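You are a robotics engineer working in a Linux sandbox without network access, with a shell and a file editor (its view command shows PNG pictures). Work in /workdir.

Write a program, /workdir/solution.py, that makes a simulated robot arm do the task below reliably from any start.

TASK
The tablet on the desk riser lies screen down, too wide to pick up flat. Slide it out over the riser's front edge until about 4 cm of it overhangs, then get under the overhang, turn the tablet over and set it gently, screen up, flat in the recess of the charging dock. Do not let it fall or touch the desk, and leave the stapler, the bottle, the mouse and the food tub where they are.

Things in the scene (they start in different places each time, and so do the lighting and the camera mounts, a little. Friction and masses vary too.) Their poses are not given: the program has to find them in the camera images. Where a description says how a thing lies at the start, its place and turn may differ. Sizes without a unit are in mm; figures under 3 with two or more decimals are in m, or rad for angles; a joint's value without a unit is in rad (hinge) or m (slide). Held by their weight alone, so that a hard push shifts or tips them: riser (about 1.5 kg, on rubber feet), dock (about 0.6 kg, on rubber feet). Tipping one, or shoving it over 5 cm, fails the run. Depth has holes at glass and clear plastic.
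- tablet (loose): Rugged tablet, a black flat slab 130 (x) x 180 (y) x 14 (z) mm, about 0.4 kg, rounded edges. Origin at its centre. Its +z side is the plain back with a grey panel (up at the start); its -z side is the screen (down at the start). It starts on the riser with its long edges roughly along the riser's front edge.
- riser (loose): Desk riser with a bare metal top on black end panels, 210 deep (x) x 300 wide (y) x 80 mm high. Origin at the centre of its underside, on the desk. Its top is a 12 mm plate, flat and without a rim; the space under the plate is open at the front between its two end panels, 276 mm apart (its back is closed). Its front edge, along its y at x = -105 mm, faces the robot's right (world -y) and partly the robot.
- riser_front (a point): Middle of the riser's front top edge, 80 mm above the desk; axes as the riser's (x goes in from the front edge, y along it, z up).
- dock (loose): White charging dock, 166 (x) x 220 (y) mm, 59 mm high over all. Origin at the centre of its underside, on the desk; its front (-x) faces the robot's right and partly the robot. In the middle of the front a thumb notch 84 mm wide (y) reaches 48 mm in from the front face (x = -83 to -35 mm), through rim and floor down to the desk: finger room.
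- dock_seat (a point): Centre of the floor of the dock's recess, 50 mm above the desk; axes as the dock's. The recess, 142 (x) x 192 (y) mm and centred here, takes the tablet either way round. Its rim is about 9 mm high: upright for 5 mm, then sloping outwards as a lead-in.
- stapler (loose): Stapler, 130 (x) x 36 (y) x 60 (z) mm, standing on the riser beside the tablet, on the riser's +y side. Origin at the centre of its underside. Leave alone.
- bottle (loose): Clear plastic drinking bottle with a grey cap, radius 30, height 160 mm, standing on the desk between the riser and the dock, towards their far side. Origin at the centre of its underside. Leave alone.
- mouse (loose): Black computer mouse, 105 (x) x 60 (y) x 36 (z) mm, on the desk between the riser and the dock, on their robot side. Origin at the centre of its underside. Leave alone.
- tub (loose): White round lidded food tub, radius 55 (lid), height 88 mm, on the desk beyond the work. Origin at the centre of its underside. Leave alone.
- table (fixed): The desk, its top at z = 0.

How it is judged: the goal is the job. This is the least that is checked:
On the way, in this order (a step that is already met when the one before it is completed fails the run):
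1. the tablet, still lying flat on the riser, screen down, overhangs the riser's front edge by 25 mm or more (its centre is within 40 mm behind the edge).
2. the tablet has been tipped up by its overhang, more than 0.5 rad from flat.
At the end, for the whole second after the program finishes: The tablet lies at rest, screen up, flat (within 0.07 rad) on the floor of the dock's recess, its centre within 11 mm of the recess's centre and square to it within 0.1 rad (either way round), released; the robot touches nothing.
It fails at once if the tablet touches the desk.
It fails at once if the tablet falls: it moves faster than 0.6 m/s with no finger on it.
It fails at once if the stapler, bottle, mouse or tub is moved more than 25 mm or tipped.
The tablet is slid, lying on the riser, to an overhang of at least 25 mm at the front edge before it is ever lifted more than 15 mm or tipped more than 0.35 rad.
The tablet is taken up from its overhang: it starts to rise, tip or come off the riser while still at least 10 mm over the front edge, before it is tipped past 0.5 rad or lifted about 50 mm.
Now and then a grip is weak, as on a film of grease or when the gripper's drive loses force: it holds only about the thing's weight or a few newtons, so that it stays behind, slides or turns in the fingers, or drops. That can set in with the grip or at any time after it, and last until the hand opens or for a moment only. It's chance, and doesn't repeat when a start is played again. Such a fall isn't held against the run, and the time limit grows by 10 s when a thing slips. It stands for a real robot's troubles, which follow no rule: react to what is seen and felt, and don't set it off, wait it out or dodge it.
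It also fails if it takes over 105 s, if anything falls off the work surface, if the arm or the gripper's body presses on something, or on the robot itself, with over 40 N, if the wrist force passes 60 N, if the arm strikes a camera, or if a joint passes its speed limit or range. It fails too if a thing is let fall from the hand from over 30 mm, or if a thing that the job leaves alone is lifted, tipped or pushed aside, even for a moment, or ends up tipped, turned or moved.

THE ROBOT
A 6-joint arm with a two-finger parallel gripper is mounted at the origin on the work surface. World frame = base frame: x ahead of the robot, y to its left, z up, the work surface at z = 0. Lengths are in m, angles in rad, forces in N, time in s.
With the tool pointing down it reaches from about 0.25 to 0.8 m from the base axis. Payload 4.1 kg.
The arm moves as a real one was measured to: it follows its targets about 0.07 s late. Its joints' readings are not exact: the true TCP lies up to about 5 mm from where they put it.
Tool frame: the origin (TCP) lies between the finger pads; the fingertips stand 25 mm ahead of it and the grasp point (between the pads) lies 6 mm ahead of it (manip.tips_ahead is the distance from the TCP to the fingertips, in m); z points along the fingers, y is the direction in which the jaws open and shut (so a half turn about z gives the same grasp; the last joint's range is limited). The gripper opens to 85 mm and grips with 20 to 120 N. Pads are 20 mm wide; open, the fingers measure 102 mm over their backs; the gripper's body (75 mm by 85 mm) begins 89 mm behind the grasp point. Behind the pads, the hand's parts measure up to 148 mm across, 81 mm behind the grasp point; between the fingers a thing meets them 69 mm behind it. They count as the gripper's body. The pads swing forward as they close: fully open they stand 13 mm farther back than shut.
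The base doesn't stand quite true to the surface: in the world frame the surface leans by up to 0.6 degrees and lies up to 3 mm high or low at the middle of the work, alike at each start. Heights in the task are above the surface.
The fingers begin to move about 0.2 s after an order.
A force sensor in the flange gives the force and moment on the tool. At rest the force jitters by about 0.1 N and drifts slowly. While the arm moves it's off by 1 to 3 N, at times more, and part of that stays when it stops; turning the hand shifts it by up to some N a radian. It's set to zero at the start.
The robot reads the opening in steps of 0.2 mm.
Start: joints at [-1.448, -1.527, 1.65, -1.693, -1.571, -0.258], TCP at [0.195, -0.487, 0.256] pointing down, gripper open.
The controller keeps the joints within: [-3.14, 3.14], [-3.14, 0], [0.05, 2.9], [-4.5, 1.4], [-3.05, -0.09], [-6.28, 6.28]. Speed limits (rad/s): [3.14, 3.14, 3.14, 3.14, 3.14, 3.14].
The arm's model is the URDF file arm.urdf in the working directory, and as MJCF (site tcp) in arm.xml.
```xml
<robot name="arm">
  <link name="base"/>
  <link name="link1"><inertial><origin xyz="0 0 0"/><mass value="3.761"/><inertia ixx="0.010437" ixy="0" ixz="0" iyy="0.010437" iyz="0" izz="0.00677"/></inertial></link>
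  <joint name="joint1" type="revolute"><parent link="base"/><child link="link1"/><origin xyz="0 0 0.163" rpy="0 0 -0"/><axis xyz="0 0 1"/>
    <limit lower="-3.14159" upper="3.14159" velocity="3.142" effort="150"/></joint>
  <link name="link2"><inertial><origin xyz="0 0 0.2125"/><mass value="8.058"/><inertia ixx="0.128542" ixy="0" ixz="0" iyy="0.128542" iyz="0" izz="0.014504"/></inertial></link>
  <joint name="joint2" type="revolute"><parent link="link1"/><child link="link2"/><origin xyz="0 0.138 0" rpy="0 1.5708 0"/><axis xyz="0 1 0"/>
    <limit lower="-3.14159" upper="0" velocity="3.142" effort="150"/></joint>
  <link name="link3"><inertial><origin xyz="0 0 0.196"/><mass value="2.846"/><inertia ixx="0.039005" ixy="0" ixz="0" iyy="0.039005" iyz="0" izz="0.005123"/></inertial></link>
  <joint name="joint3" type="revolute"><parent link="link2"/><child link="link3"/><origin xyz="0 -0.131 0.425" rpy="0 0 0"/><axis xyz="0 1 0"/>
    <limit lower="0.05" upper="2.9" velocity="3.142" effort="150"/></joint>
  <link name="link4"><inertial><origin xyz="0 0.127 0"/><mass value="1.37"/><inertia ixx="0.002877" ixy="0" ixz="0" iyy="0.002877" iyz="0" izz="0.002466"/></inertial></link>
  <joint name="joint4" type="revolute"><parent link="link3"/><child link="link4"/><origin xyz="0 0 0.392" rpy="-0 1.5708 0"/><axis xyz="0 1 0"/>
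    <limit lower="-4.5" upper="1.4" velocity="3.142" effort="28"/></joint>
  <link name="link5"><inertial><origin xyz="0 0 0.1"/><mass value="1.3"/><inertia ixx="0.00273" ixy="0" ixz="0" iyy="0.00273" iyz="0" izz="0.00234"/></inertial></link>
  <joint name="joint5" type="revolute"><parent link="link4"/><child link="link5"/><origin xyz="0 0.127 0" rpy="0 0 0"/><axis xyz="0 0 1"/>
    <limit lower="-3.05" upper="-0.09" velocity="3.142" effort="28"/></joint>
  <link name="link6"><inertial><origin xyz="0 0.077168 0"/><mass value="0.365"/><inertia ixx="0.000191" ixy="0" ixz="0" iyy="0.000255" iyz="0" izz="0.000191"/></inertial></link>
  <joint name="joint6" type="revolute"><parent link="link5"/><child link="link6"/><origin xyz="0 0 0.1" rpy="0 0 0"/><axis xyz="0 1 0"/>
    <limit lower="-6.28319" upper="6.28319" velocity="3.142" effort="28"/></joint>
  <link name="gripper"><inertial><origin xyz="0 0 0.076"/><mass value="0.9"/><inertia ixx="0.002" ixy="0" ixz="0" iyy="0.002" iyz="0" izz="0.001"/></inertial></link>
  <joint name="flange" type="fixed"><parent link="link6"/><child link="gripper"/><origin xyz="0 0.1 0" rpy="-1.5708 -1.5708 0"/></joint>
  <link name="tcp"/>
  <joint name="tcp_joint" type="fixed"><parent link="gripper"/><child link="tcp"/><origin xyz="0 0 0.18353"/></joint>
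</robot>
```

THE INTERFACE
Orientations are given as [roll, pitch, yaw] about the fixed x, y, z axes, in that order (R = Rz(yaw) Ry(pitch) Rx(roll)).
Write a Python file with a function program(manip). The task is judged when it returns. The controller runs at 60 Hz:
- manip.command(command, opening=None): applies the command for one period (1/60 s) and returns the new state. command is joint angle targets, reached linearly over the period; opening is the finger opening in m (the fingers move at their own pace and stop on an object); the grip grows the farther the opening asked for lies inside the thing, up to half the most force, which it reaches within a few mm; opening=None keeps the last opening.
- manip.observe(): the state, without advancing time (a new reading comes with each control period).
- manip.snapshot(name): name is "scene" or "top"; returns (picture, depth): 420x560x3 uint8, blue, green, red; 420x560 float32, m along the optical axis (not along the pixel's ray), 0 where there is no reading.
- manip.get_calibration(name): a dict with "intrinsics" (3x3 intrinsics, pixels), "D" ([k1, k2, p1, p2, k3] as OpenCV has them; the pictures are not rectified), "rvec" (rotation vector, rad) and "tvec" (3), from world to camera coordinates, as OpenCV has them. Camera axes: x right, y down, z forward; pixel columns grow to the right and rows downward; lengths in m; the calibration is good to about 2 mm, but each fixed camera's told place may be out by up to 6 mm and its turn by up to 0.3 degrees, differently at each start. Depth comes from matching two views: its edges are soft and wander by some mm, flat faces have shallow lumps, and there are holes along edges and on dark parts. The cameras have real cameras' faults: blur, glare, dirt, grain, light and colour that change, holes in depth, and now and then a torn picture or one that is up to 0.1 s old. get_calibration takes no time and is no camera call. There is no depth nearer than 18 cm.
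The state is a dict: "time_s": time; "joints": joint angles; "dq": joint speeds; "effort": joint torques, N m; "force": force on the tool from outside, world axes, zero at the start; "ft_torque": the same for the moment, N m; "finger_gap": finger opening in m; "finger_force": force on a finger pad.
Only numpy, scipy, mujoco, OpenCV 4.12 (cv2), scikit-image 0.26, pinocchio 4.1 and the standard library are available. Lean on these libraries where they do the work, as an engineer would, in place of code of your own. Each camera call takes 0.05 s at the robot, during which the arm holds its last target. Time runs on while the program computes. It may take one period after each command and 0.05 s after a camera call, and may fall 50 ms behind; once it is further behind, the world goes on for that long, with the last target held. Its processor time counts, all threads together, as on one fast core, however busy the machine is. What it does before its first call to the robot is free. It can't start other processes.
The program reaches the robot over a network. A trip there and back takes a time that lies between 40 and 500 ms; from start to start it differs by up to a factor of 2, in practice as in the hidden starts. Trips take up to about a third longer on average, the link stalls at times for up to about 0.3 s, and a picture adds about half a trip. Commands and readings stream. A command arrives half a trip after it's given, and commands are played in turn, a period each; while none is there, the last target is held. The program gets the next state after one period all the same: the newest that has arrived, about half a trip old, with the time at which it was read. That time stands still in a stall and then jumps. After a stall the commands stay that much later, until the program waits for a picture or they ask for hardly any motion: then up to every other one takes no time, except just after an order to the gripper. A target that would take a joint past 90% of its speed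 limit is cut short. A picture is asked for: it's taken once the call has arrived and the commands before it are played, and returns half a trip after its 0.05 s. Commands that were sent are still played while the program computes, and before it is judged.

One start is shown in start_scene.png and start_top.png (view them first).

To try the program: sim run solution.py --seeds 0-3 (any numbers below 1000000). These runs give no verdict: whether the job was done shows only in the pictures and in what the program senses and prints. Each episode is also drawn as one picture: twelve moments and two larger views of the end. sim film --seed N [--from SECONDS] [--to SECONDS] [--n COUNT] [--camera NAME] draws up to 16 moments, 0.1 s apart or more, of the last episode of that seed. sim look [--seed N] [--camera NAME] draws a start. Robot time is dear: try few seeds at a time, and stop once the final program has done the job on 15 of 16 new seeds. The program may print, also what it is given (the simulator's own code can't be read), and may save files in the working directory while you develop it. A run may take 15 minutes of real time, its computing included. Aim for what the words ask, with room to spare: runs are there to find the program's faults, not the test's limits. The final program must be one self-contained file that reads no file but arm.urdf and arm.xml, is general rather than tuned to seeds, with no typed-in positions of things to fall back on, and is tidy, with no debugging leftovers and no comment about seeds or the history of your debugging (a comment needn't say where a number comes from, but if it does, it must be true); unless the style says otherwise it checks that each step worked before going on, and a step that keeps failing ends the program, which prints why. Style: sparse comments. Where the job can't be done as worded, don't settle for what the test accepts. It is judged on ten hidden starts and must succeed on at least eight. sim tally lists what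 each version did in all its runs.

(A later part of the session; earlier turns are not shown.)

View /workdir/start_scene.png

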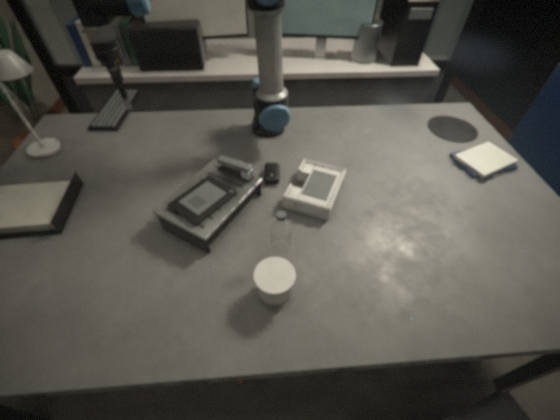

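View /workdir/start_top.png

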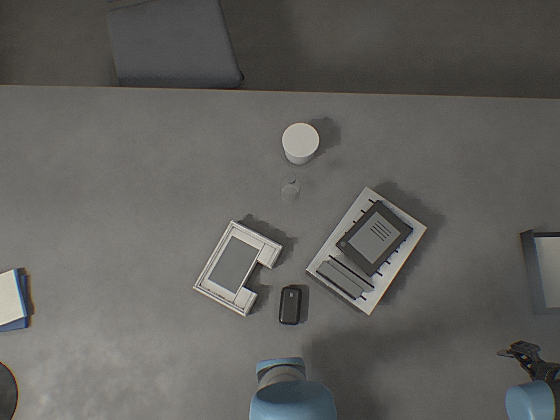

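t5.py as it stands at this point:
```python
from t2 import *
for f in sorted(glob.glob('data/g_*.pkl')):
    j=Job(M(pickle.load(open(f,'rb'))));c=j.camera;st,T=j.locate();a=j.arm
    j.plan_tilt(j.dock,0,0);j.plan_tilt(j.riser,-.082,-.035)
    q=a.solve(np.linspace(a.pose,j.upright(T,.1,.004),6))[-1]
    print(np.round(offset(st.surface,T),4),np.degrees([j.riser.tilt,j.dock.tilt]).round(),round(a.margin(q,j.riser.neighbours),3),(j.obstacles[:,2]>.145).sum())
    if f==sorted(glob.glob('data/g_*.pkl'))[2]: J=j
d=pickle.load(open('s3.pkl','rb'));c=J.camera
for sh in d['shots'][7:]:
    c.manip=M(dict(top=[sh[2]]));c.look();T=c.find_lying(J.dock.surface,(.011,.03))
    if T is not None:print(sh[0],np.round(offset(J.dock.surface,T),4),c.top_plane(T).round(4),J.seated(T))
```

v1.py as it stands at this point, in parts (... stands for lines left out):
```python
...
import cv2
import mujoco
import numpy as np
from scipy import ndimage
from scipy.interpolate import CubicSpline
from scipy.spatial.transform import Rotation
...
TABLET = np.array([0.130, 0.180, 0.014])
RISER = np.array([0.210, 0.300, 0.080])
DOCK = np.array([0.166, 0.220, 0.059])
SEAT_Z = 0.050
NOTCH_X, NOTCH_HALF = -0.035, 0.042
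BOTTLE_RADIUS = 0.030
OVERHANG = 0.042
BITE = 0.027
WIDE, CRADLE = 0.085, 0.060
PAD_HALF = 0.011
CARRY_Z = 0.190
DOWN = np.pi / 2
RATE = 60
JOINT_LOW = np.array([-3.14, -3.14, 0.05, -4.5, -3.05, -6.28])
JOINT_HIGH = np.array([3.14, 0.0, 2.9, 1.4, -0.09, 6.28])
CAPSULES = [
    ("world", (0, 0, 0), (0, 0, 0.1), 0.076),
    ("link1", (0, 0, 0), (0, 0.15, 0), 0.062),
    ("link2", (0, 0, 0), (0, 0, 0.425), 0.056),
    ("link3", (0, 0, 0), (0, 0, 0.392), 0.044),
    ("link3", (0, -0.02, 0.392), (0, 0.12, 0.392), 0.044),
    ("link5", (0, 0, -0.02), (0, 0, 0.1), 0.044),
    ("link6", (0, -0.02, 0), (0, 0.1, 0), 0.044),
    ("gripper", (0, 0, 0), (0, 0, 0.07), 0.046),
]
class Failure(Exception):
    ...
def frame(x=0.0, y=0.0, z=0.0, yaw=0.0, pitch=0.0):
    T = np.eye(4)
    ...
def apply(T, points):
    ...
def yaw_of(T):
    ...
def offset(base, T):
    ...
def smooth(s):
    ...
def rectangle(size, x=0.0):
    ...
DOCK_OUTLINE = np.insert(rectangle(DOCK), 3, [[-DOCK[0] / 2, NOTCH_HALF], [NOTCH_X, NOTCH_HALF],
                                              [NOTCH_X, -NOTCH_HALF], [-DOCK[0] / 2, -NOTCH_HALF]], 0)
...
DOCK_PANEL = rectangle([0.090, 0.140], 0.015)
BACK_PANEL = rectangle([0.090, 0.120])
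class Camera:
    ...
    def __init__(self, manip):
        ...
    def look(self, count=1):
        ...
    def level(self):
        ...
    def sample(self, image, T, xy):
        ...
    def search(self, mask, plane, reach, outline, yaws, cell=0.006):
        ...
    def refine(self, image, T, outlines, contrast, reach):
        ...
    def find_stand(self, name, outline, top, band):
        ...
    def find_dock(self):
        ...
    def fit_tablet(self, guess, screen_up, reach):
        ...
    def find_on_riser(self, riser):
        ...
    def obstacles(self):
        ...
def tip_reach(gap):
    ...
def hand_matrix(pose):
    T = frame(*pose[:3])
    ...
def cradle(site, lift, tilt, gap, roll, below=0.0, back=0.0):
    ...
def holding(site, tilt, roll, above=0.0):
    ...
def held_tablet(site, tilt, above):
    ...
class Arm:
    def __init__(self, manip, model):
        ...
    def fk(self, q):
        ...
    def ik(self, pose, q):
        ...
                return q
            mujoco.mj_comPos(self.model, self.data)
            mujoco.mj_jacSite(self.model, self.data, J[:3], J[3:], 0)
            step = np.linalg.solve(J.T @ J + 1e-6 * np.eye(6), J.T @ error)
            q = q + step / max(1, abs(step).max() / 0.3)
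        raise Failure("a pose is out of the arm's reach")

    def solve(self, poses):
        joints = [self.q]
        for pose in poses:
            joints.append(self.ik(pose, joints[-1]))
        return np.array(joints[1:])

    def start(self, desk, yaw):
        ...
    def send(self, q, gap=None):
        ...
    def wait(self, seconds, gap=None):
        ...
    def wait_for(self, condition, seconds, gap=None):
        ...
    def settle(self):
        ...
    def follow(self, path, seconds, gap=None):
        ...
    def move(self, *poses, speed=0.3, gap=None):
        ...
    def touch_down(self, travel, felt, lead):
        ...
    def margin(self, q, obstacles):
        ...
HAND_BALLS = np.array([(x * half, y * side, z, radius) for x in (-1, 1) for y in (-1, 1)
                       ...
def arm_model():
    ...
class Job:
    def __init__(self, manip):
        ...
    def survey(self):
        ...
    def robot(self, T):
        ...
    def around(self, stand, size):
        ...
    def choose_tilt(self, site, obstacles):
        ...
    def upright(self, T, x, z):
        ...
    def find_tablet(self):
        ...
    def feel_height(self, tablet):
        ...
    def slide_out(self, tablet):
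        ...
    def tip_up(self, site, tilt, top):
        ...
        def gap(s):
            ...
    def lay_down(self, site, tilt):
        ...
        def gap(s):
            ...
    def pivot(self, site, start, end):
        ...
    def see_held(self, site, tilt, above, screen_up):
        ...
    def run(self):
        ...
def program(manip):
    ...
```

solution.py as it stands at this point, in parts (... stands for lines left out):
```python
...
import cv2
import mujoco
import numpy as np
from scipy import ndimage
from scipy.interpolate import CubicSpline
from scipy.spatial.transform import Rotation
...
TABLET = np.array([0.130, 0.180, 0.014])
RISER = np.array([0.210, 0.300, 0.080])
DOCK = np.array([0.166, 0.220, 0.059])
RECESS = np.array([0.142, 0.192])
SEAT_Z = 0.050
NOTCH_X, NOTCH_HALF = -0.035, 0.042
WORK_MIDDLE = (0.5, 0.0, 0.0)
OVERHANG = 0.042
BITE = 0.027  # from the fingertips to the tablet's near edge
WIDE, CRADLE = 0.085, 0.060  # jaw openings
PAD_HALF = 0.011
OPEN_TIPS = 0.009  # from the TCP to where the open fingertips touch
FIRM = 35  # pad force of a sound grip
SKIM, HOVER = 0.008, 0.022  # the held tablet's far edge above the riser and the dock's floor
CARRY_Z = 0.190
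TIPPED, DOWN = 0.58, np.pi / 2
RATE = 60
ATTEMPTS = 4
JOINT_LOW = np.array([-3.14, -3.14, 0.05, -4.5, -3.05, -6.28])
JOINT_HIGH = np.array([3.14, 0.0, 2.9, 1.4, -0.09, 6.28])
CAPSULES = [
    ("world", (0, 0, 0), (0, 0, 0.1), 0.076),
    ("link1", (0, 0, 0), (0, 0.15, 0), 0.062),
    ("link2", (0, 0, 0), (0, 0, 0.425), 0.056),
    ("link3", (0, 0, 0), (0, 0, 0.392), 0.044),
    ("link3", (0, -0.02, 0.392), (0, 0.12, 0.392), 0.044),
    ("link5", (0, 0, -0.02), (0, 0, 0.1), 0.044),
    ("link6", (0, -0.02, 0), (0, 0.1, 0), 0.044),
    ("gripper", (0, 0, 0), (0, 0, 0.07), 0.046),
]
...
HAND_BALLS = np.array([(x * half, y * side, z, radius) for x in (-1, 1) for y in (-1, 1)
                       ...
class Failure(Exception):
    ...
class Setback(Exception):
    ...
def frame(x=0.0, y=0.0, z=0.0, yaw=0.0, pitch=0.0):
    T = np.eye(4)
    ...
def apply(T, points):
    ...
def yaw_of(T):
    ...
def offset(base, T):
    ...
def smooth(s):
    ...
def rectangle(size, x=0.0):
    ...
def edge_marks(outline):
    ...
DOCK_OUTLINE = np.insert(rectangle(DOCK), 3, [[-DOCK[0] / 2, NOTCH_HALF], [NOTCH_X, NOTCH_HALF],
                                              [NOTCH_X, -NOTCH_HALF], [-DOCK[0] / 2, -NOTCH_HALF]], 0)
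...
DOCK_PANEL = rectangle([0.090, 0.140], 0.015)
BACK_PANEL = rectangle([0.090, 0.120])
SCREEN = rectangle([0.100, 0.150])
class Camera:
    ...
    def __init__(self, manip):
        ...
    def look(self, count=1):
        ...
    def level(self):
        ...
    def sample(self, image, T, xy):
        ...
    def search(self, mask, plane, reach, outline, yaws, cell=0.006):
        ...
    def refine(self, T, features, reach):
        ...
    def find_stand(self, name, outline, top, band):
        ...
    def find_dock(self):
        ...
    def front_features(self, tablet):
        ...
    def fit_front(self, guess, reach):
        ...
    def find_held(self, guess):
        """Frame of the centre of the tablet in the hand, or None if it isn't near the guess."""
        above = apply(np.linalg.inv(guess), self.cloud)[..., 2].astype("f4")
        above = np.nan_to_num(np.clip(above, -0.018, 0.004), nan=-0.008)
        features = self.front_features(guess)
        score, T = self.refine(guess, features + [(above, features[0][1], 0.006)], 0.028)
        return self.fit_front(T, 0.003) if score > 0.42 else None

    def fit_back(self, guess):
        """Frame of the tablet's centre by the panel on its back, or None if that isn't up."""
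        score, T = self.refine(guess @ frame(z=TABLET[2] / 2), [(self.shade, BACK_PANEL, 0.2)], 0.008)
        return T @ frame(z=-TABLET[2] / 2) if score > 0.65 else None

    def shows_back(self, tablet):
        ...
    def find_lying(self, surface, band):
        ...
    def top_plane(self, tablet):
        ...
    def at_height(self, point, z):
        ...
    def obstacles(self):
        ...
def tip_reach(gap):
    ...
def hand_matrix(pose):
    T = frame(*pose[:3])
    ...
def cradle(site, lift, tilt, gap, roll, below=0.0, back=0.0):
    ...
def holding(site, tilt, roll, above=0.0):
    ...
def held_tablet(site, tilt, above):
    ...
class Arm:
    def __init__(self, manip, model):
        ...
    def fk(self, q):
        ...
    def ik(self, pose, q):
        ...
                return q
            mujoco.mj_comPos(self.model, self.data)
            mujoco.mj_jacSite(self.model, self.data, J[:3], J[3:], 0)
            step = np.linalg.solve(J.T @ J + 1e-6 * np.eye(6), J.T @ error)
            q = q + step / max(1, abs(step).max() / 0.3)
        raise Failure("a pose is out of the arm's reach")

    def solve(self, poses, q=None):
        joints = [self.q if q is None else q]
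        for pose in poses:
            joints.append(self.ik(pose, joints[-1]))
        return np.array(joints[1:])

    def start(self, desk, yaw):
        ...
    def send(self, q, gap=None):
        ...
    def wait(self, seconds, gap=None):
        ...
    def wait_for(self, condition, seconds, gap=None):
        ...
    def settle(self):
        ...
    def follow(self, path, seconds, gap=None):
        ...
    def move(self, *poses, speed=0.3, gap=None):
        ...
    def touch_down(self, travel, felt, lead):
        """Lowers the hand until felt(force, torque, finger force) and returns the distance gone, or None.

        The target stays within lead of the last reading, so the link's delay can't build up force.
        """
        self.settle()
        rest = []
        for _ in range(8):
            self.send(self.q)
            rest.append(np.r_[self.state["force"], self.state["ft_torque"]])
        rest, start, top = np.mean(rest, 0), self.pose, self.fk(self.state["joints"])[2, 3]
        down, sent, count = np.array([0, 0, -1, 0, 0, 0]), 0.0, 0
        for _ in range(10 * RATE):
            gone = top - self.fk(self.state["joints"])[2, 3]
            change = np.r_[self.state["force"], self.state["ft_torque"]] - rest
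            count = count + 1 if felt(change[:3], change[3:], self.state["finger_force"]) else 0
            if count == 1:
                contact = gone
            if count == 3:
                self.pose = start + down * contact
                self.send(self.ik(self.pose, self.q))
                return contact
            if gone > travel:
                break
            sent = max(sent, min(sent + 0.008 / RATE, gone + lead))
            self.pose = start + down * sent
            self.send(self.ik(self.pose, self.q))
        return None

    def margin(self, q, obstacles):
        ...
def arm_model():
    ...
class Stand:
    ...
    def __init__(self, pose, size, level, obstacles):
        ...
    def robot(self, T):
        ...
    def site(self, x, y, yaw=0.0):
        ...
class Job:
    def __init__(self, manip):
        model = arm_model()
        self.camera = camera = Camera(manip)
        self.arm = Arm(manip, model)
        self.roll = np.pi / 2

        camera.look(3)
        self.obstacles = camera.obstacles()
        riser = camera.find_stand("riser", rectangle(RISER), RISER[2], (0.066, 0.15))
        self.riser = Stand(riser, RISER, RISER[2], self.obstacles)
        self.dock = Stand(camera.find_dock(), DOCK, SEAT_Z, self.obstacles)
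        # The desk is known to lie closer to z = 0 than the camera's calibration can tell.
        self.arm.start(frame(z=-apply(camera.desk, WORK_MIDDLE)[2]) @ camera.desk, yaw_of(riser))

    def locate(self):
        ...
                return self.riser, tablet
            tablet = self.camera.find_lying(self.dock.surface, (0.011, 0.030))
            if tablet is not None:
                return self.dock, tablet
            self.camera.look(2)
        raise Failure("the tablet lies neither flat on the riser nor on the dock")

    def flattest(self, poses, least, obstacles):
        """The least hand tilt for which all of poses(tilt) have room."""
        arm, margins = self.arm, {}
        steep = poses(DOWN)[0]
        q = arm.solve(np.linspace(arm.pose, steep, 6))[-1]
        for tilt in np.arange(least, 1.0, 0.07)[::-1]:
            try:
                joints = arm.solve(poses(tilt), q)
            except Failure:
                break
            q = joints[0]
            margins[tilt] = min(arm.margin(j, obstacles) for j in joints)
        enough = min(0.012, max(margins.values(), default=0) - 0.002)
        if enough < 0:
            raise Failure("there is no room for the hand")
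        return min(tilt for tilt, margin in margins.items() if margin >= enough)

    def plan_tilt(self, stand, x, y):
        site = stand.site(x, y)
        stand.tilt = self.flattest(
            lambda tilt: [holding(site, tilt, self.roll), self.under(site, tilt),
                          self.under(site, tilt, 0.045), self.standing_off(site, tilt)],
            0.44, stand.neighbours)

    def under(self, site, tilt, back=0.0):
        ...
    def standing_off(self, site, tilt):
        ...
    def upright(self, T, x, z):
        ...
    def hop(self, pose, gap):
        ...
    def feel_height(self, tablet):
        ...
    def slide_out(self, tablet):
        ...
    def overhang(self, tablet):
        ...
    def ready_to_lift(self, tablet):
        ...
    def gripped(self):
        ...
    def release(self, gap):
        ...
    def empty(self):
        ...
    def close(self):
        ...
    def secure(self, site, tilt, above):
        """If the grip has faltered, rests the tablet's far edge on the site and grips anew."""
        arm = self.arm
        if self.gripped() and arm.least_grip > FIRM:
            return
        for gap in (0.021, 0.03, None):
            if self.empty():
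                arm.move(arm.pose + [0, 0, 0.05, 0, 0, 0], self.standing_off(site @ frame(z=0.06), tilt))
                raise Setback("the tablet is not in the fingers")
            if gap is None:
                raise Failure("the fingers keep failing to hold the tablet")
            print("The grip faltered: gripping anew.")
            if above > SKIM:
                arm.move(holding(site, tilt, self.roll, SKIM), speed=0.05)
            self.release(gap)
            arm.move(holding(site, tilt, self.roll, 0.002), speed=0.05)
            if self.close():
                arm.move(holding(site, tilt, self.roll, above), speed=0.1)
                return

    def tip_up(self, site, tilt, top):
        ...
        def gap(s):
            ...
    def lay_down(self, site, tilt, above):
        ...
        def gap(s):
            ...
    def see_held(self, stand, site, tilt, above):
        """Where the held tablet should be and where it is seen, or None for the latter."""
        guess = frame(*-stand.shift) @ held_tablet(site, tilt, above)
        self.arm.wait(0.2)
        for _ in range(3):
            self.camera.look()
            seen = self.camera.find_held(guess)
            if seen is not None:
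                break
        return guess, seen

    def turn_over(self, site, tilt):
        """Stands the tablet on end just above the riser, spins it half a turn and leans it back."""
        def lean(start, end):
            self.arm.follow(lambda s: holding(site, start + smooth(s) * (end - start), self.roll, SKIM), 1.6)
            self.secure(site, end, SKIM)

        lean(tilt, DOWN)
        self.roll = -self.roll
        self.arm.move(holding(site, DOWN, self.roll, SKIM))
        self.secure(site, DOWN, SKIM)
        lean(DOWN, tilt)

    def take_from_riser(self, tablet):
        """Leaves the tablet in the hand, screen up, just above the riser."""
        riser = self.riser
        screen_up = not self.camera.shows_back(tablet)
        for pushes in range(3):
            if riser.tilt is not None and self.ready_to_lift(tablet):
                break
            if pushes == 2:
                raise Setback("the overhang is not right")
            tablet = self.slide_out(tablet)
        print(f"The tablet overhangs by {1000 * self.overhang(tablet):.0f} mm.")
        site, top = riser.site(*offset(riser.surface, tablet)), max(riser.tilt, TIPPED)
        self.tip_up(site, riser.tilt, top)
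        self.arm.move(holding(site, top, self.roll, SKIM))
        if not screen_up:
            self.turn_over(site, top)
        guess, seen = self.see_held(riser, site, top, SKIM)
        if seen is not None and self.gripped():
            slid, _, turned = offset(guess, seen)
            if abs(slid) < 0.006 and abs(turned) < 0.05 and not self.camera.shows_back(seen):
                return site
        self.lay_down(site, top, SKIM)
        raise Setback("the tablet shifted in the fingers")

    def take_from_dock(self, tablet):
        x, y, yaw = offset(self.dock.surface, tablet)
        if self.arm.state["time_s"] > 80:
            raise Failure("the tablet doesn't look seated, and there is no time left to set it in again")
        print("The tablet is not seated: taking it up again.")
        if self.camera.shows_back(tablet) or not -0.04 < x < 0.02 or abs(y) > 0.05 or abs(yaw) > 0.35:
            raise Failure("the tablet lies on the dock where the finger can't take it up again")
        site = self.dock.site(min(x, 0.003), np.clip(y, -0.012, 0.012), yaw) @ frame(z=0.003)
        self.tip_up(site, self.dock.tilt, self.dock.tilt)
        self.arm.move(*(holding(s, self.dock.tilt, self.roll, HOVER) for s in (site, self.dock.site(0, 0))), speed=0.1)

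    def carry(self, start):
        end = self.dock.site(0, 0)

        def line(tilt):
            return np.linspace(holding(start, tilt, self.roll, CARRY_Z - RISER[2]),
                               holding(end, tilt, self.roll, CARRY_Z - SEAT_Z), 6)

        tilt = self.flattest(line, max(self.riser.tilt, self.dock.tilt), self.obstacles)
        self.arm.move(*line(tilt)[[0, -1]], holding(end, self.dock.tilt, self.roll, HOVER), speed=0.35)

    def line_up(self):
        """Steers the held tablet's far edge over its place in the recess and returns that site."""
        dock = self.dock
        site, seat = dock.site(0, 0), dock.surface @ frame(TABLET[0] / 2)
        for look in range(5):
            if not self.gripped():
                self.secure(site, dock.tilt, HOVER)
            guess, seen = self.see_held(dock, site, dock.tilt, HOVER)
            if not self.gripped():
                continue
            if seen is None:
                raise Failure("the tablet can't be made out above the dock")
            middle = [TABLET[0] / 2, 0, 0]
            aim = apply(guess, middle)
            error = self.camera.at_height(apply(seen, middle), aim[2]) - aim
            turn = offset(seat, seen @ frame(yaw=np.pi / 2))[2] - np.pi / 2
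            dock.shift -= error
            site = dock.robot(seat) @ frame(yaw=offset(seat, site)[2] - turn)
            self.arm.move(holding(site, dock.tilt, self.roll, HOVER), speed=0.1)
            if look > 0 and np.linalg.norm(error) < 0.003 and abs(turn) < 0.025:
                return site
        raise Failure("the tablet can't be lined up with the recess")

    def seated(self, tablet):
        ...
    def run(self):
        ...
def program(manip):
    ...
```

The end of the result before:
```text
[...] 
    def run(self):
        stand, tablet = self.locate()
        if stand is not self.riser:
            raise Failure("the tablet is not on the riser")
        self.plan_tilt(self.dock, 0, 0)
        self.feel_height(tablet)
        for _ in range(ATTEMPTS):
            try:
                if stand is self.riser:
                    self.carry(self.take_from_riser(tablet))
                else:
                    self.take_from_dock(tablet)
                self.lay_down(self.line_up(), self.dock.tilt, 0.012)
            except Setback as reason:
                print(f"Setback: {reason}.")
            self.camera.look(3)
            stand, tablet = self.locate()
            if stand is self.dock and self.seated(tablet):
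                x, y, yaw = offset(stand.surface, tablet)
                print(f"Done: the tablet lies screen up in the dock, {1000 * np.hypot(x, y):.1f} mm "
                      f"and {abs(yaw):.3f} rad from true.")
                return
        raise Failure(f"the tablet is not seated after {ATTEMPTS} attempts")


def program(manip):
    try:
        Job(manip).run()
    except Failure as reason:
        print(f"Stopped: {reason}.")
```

```bash
cd /workdir; python3 - <<'E'
s=open('solution.py').read()
def rep(a,b):
    global s
    assert s.count(a)==1,(s.count(a),a);s=s.replace(a,b)
rep("        self.roll = np.pi / 2\n","        self.roll = np.pi / 2\n        self.screen_up = False\n")
rep('''        screen_up = not self.camera.shows_back(tablet)
''','''        if self.screen_up is None:
            self.screen_up = not self.camera.shows_back(tablet)
''')
rep("        if not screen_up:\n            self.turn_over(site, top)\n","        if not self.screen_up:\n            self.turn_over(site, top)\n")
rep("        self.roll = -self.roll\n","        self.roll, self.screen_up = -self.roll, True\n")
rep('''                raise Setback("the tablet is not in the fingers")''','''                self.screen_up = None
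                raise Setback("the tablet is not in the fingers")''')
rep('''        if seen is not None and self.gripped():
            slid, _, turned = offset(guess, seen)
            if abs(slid) < 0.006 and abs(turned) < 0.05 and not self.camera.shows_back(seen):
''','''        if seen is not None:
            self.screen_up = not self.camera.shows_back(seen)
            slid, _, turned = offset(guess, seen)
            if self.screen_up and abs(slid) < 0.006 and abs(turned) < 0.05:
''')
rep('"the tablet shifted in the fingers"','"the tablet does not lie right in the fingers"')
rep("score > 0.65 else","score > 0.62 else")
rep("range(10 * RATE)","range(15 * RATE)")
rep('''        self.arm.move(*line(tilt)''','''        self.arm.wait(0.05)
        self.secure(start, self.arm.pose[4], SKIM)
        self.arm.move(*line(tilt)''')
rep('''        site = self.dock.site(min(x, 0.003), np.clip(y, -0.012, 0.012), yaw) @ frame(z=0.003)
        self.tip_up(site, self.dock.tilt, self.dock.tilt)
        self.arm.move(*(holding(s, self.dock.tilt, self.roll, HOVER) for s in (site, self.dock.site(0, 0))), speed=0.1)
''','''        print("The tablet is not seated: taking it up again.")
        site = dock.site(min(x, 0.003), np.clip(y, -0.012, 0.012), yaw) @ frame(z=0.003)
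        self.tip_up(site, dock.tilt, dock.tilt)
        self.arm.move(holding(site, dock.tilt, self.roll, HOVER),
                      holding(dock.site(0, 0), dock.tilt, self.roll, HOVER), speed=0.1)
''')
rep('''again")
        print("The tablet is not seated: taking it up again.")
''','''again")
''')
rep("        x, y, yaw = offset(self.dock.surface, tablet)\n        if self.arm","        dock = self.dock\n        x, y, yaw = offset(dock.surface, tablet)\n        if self.arm")
rep('''        score, T = self.refine(guess, features + [(above, features[0][1], 0.006)], 0.028)''','''        silhouette = features[0][1]
        score, T = self.refine(guess, features + [(above, silhouette, 0.006)], 0.028)''')
open('solution.py','w').write(s)
E
cat > kin.py <<'E'
import sys,io,contextlib
from solution import *
from multiprocessing import Pool
class Fake:
    def __init__(s): s.q=np.array([-1.448,-1.527,1.65,-1.693,-1.571,-.258]);s.g=.085;s.Q=[]
    def observe(s): return dict(joints=s.q,force=np.zeros(3),ft_torque=np.zeros(3),finger_gap=max(s.g,.0105),finger_force=60*(s.g<.01),time_s=0)
    def command(s,q,g=None):
        s.q=q;s.g=s.g if g is None else g;s.Q.append(q);return s.observe()
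def one(k):
    r=np.random.default_rng(k);u=lambda a,b:a+(b-a)*r.beta(.5,.5);side=r.choice([-1,1])
    R=frame(u(.44,.66),side*u(.09,.38),0,np.radians(u(43,74)));D=frame(u(.41,.66),-side*u(.12,.39),0,np.radians(u(43,74)))
    m=Fake();j=Job.__new__(Job);j.arm=a=Arm(m,arm_model());j.roll=np.pi/2;j.screen_up=False;j.obstacles=np.array([[2.,2,0]])
    j.riser=Stand(R,RISER,.08,j.obstacles);j.dock=Stand(D,DOCK,.05,j.obstacles);a.start(np.eye(4),yaw_of(R))
    class C:
        def look(s,n=1):pass
        def find_held(s,g):return g
        def shows_back(s,t):return False
        def at_height(s,p,z):return p
    j.camera=C();T=R@frame(.02,-.03,.087,u(-.16,.16));seq=[(j.riser,T),(j.riser,R@frame(-.082,-.034,.087)),(j.dock,D@frame(z=.057))]
    j.locate=lambda:seq.pop(0);j.seated=lambda t:True
    def td(travel,felt,lead): a.move(a.pose-[0,0,.009,0,0,0]);return .009
    a.touch_down=td
    info=f'R{R[:2,3].round(2)} {np.degrees(yaw_of(R)):.0f} D{D[:2,3].round(2)} {np.degrees(yaw_of(D)):.0f}'
    try:
        with contextlib.redirect_stdout(io.StringIO()): j.run()
    except Failure as e: return -1,info+str(e)
    Q=np.array(m.Q);mg=[a.margin(q,j.obstacles) for q in Q[::8]]
    return min(mg),info+f' tilts {np.degrees([j.riser.tilt,j.dock.tilt]).round()} at {np.argmin(mg)*8/60:.1f}/{len(Q)/60:.1f} v {abs(np.diff(Q,axis=0)).max()*60:.2f}'
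if __name__=='__main__':
    res=sorted(Pool(4).map(one,range(160)))
    for x in res[:14]:print(round(x[0],3),x[1])
    print(max(float(x[1].split()[-1]) for x in res if x[0]>-1))
E
time OMP_NUM_THREADS=1 python3 kin.py
```

```text
-1 R[ 0.62 -0.34] 72 D[0.62 0.22] 74there is no room for the hand
-1 R[ 0.66 -0.36] 62 D[0.42 0.35] 43there is no room for the hand
0.011 R[ 0.65 -0.2 ] 70 D[0.43 0.35] 55 tilts [25. 37.] at 24.9/25.3 v 1.89
0.012 R[ 0.65 -0.09] 43 D[0.43 0.39] 57 tilts [25. 33.] at 25.1/25.2 v 2.15
0.013 R[ 0.44 -0.14] 71 D[0.43 0.2 ] 57 tilts [25. 33.] at 22.9/24.3 v 1.97
0.014 R[0.44 0.22] 45 D[ 0.55 -0.28] 55 tilts [45. 25.] at 12.4/25.4 v 2.31
0.014 R[ 0.56 -0.31] 57 D[0.42 0.12] 44 tilts [25. 49.] at 23.2/24.6 v 1.92
0.014 R[0.48 0.24] 46 D[ 0.42 -0.17] 49 tilts [37. 25.] at 12.4/25.1 v 2.31
0.015 R[0.46 0.37] 57 D[ 0.42 -0.14] 61 tilts [33. 25.] at 12.0/25.9 v 2.31
0.016 R[ 0.64 -0.1 ] 44 D[0.47 0.39] 45 tilts [25. 25.] at 25.7/25.8 v 2.33
0.016 R[ 0.58 -0.11] 68 D[0.43 0.12] 43 tilts [25. 49.] at 23.1/24.5 v 1.74
0.016 R[ 0.51 -0.22] 43 D[0.41 0.39] 57 tilts [25. 37.] at 25.1/25.3 v 2.31
0.017 R[0.46 0.31] 57 D[ 0.51 -0.12] 73 tilts [29. 25.] at 12.7/25.2 v 2.30
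0.018 R[0.46 0.24] 46 D[ 0.62 -0.23] 72 tilts [45. 25.] at 12.4/25.2 v 2.27
2.39
Traceback (most recent call last):
  File "<stdin>", line 37, in <module>
  File "<stdin>", line 4, in rep
AssertionError: (2, 'again")\n        print("The tablet is not seated: taking it up again.")\n')

real	0m29.405s
user	1m46.389s
sys	0m0.711s
```

```bash
cd /workdir; python3 - <<'E'
s=open('solution.py').read()
def rep(a,b):
    global s
    assert s.count(a)==1,(s.count(a),a);s=s.replace(a,b)
rep("        self.roll = np.pi / 2\n","        self.roll = np.pi / 2\n        self.screen_up = False\n")
rep('''        screen_up = not self.camera.shows_back(tablet)
''','''        if self.screen_up is None:
            self.screen_up = not self.camera.shows_back(tablet)
''')
rep("        if not screen_up:\n            self.turn_over(site, top)\n","        if not self.screen_up:\n            self.turn_over(site, top)\n")
rep("        self.roll = -self.roll\n","        self.roll, self.screen_up = -self.roll, True\n")
rep('''                raise Setback("the tablet is not in the fingers")''','''                self.screen_up = None
                raise Setback("the tablet is not in the fingers")''')
rep('''        if seen is not None and self.gripped():
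            slid, _, turned = offset(guess, seen)
            if abs(slid) < 0.006 and abs(turned) < 0.05 and not self.camera.shows_back(seen):
''','''        if seen is not None:
            self.screen_up = not self.camera.shows_back(seen)
            slid, _, turned = offset(guess, seen)
            if self.screen_up and abs(slid) < 0.006 and abs(turned) < 0.05:
''')
rep('"the tablet shifted in the fingers"','"the tablet does not lie right in the fingers"')
rep("score > 0.65 else","score > 0.62 else")
rep("range(10 * RATE)","range(15 * RATE)")
rep('''        self.arm.move(*line(tilt)''','''        self.arm.wait(0.05)
        self.secure(start, self.arm.pose[4], SKIM)
        self.arm.move(*line(tilt)''')
rep('''        print("The tablet is not seated: taking it up again.")
''','')
rep('''        site = self.dock.site(min(x, 0.003), np.clip(y, -0.012, 0.012), yaw) @ frame(z=0.003)
        self.tip_up(site, self.dock.tilt, self.dock.tilt)
        self.arm.move(*(holding(s, self.dock.tilt, self.roll, HOVER) for s in (site, self.dock.site(0, 0))), speed=0.1)
''','''        print("The tablet is not seated: taking it up again.")
        site = dock.site(min(x, 0.003), np.clip(y, -0.012, 0.012), yaw) @ frame(z=0.003)
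        self.tip_up(site, dock.tilt, dock.tilt)
        self.arm.move(holding(site, dock.tilt, self.roll, HOVER),
                      holding(dock.site(0, 0), dock.tilt, self.roll, HOVER), speed=0.1)
''')
rep("        x, y, yaw = offset(self.dock.surface, tablet)\n        if self.arm","        dock = self.dock\n        x, y, yaw = offset(dock.surface, tablet)\n        if self.arm")
rep('''        score, T = self.refine(guess, features + [(above, features[0][1], 0.006)], 0.028)''','''        silhouette = features[0][1]
        score, T = self.refine(guess, features + [(above, silhouette, 0.006)], 0.028)''')
a=s.index("    def flattest");b=s.index("    def plan_tilt")
s=s[:a]+'''    def flattest(self, poses, least, obstacles):
        """The least hand tilt at which all of poses(tilt) have ample room, or else the roomiest."""
        arm, margins = self.arm, {}
        for tilt in np.arange(least, 1.0, 0.07):
            wanted = poses(tilt)
            try:
                joints = arm.solve([*np.linspace(arm.pose, wanted[0], 8), *wanted])[8:]
            except Failure:
                continue
            margins[tilt] = min(arm.margin(q, obstacles) for q in joints)
            if margins[tilt] > 0.012:
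                break
        if max(margins.values(), default=0) <= 0:
            raise Failure("there is no room for the hand")
        return max(margins, key=margins.get)

'''+s[b:]
rep('''    def solve(self, poses, q=None):
        joints = [self.q if q is None else q]''','''    def solve(self, poses):
        joints = [self.q]''')
open('solution.py','w').write(s)
E
sed -i 's/range(160)/range(400)/' kin.py; OMP_NUM_THREADS=1 python3 kin.py; python3 t5.py | head -16
```

```text
-1 R[ 0.58 -0.38] 74 D[0.58 0.13] 72there is no room for the hand
-1 R[ 0.6  -0.37] 73 D[0.56 0.27] 43there is no room for the hand
-1 R[ 0.62 -0.34] 72 D[0.62 0.22] 74there is no room for the hand
-1 R[ 0.64 -0.38] 74 D[0.56 0.37] 70there is no room for the hand
-1 R[ 0.65 -0.35] 74 D[0.6  0.27] 69there is no room for the hand
-1 R[ 0.66 -0.36] 62 D[0.42 0.35] 43there is no room for the hand
-1 R[ 0.66 -0.38] 73 D[0.48 0.14] 67there is no room for the hand
-1 R[0.49 0.18] 44 D[ 0.65 -0.39] 72there is no room for the hand
0.011 R[ 0.65 -0.2 ] 70 D[0.43 0.35] 55 tilts [25. 37.] at 30.8/31.1 v 2.31
0.012 R[0.47 0.31] 55 D[ 0.43 -0.24] 43 tilts [29. 25.] at 12.3/31.3 v 2.31
0.012 R[ 0.51 -0.09] 45 D[0.41 0.36] 63 tilts [25. 33.] at 30.4/30.7 v 2.31
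0.012 R[ 0.65 -0.09] 43 D[0.43 0.39] 57 tilts [25. 33.] at 30.9/31.0 v 2.31
0.013 R[0.44 0.2 ] 45 D[ 0.44 -0.14] 64 tilts [41. 25.] at 12.4/30.7 v 2.31
0.013 R[ 0.44 -0.14] 71 D[0.43 0.2 ] 57 tilts [25. 33.] at 28.7/30.1 v 2.31
2.39
[ 0.0166 -0.0285 -0.0221] [25. 25.] 0.027 52
[ 0.0216 -0.0201  0.1131] [25. 25.] 0.032 53
[ 0.003  -0.0337 -0.0221] [25. 37.] 0.073 55
[ 0.0007 -0.0245 -0.0522] [25. 25.] 0.054 53
[ 0.0105 -0.0418 -0.0791] [25. 25.] 0.073 53
[ 0.0037 -0.043  -0.1572] [25. 25.] 0.031 58
[ 0.0123 -0.0178 -0.0176] [25. 25.] 0.025 49
[ 0.0216 -0.0279 -0.0221] [25. 25.] 0.073 55
[ 0.0117 -0.0373 -0.1002] [25. 25.] 0.024 53
[ 0.0097 -0.0312 -0.1617] [25. 45.] 0.035 54
[ 0.0213 -0.0191  0.0221] [25. 25.] 0.032 59
[ 0.0157 -0.0338  0.0561] [25. 25.] 0.028 54
[ 0.0178 -0.0462 -0.1304] [25. 37.] 0.073 57
[ 0.0216 -0.039  -0.1387] [25. 33.] 0.073 58
[ 0.0127 -0.0237  0.0477] [25. 41.] 0.073 55
[ 0.0227 -0.0215  0.0131] [25. 25.] 0.034 55
```

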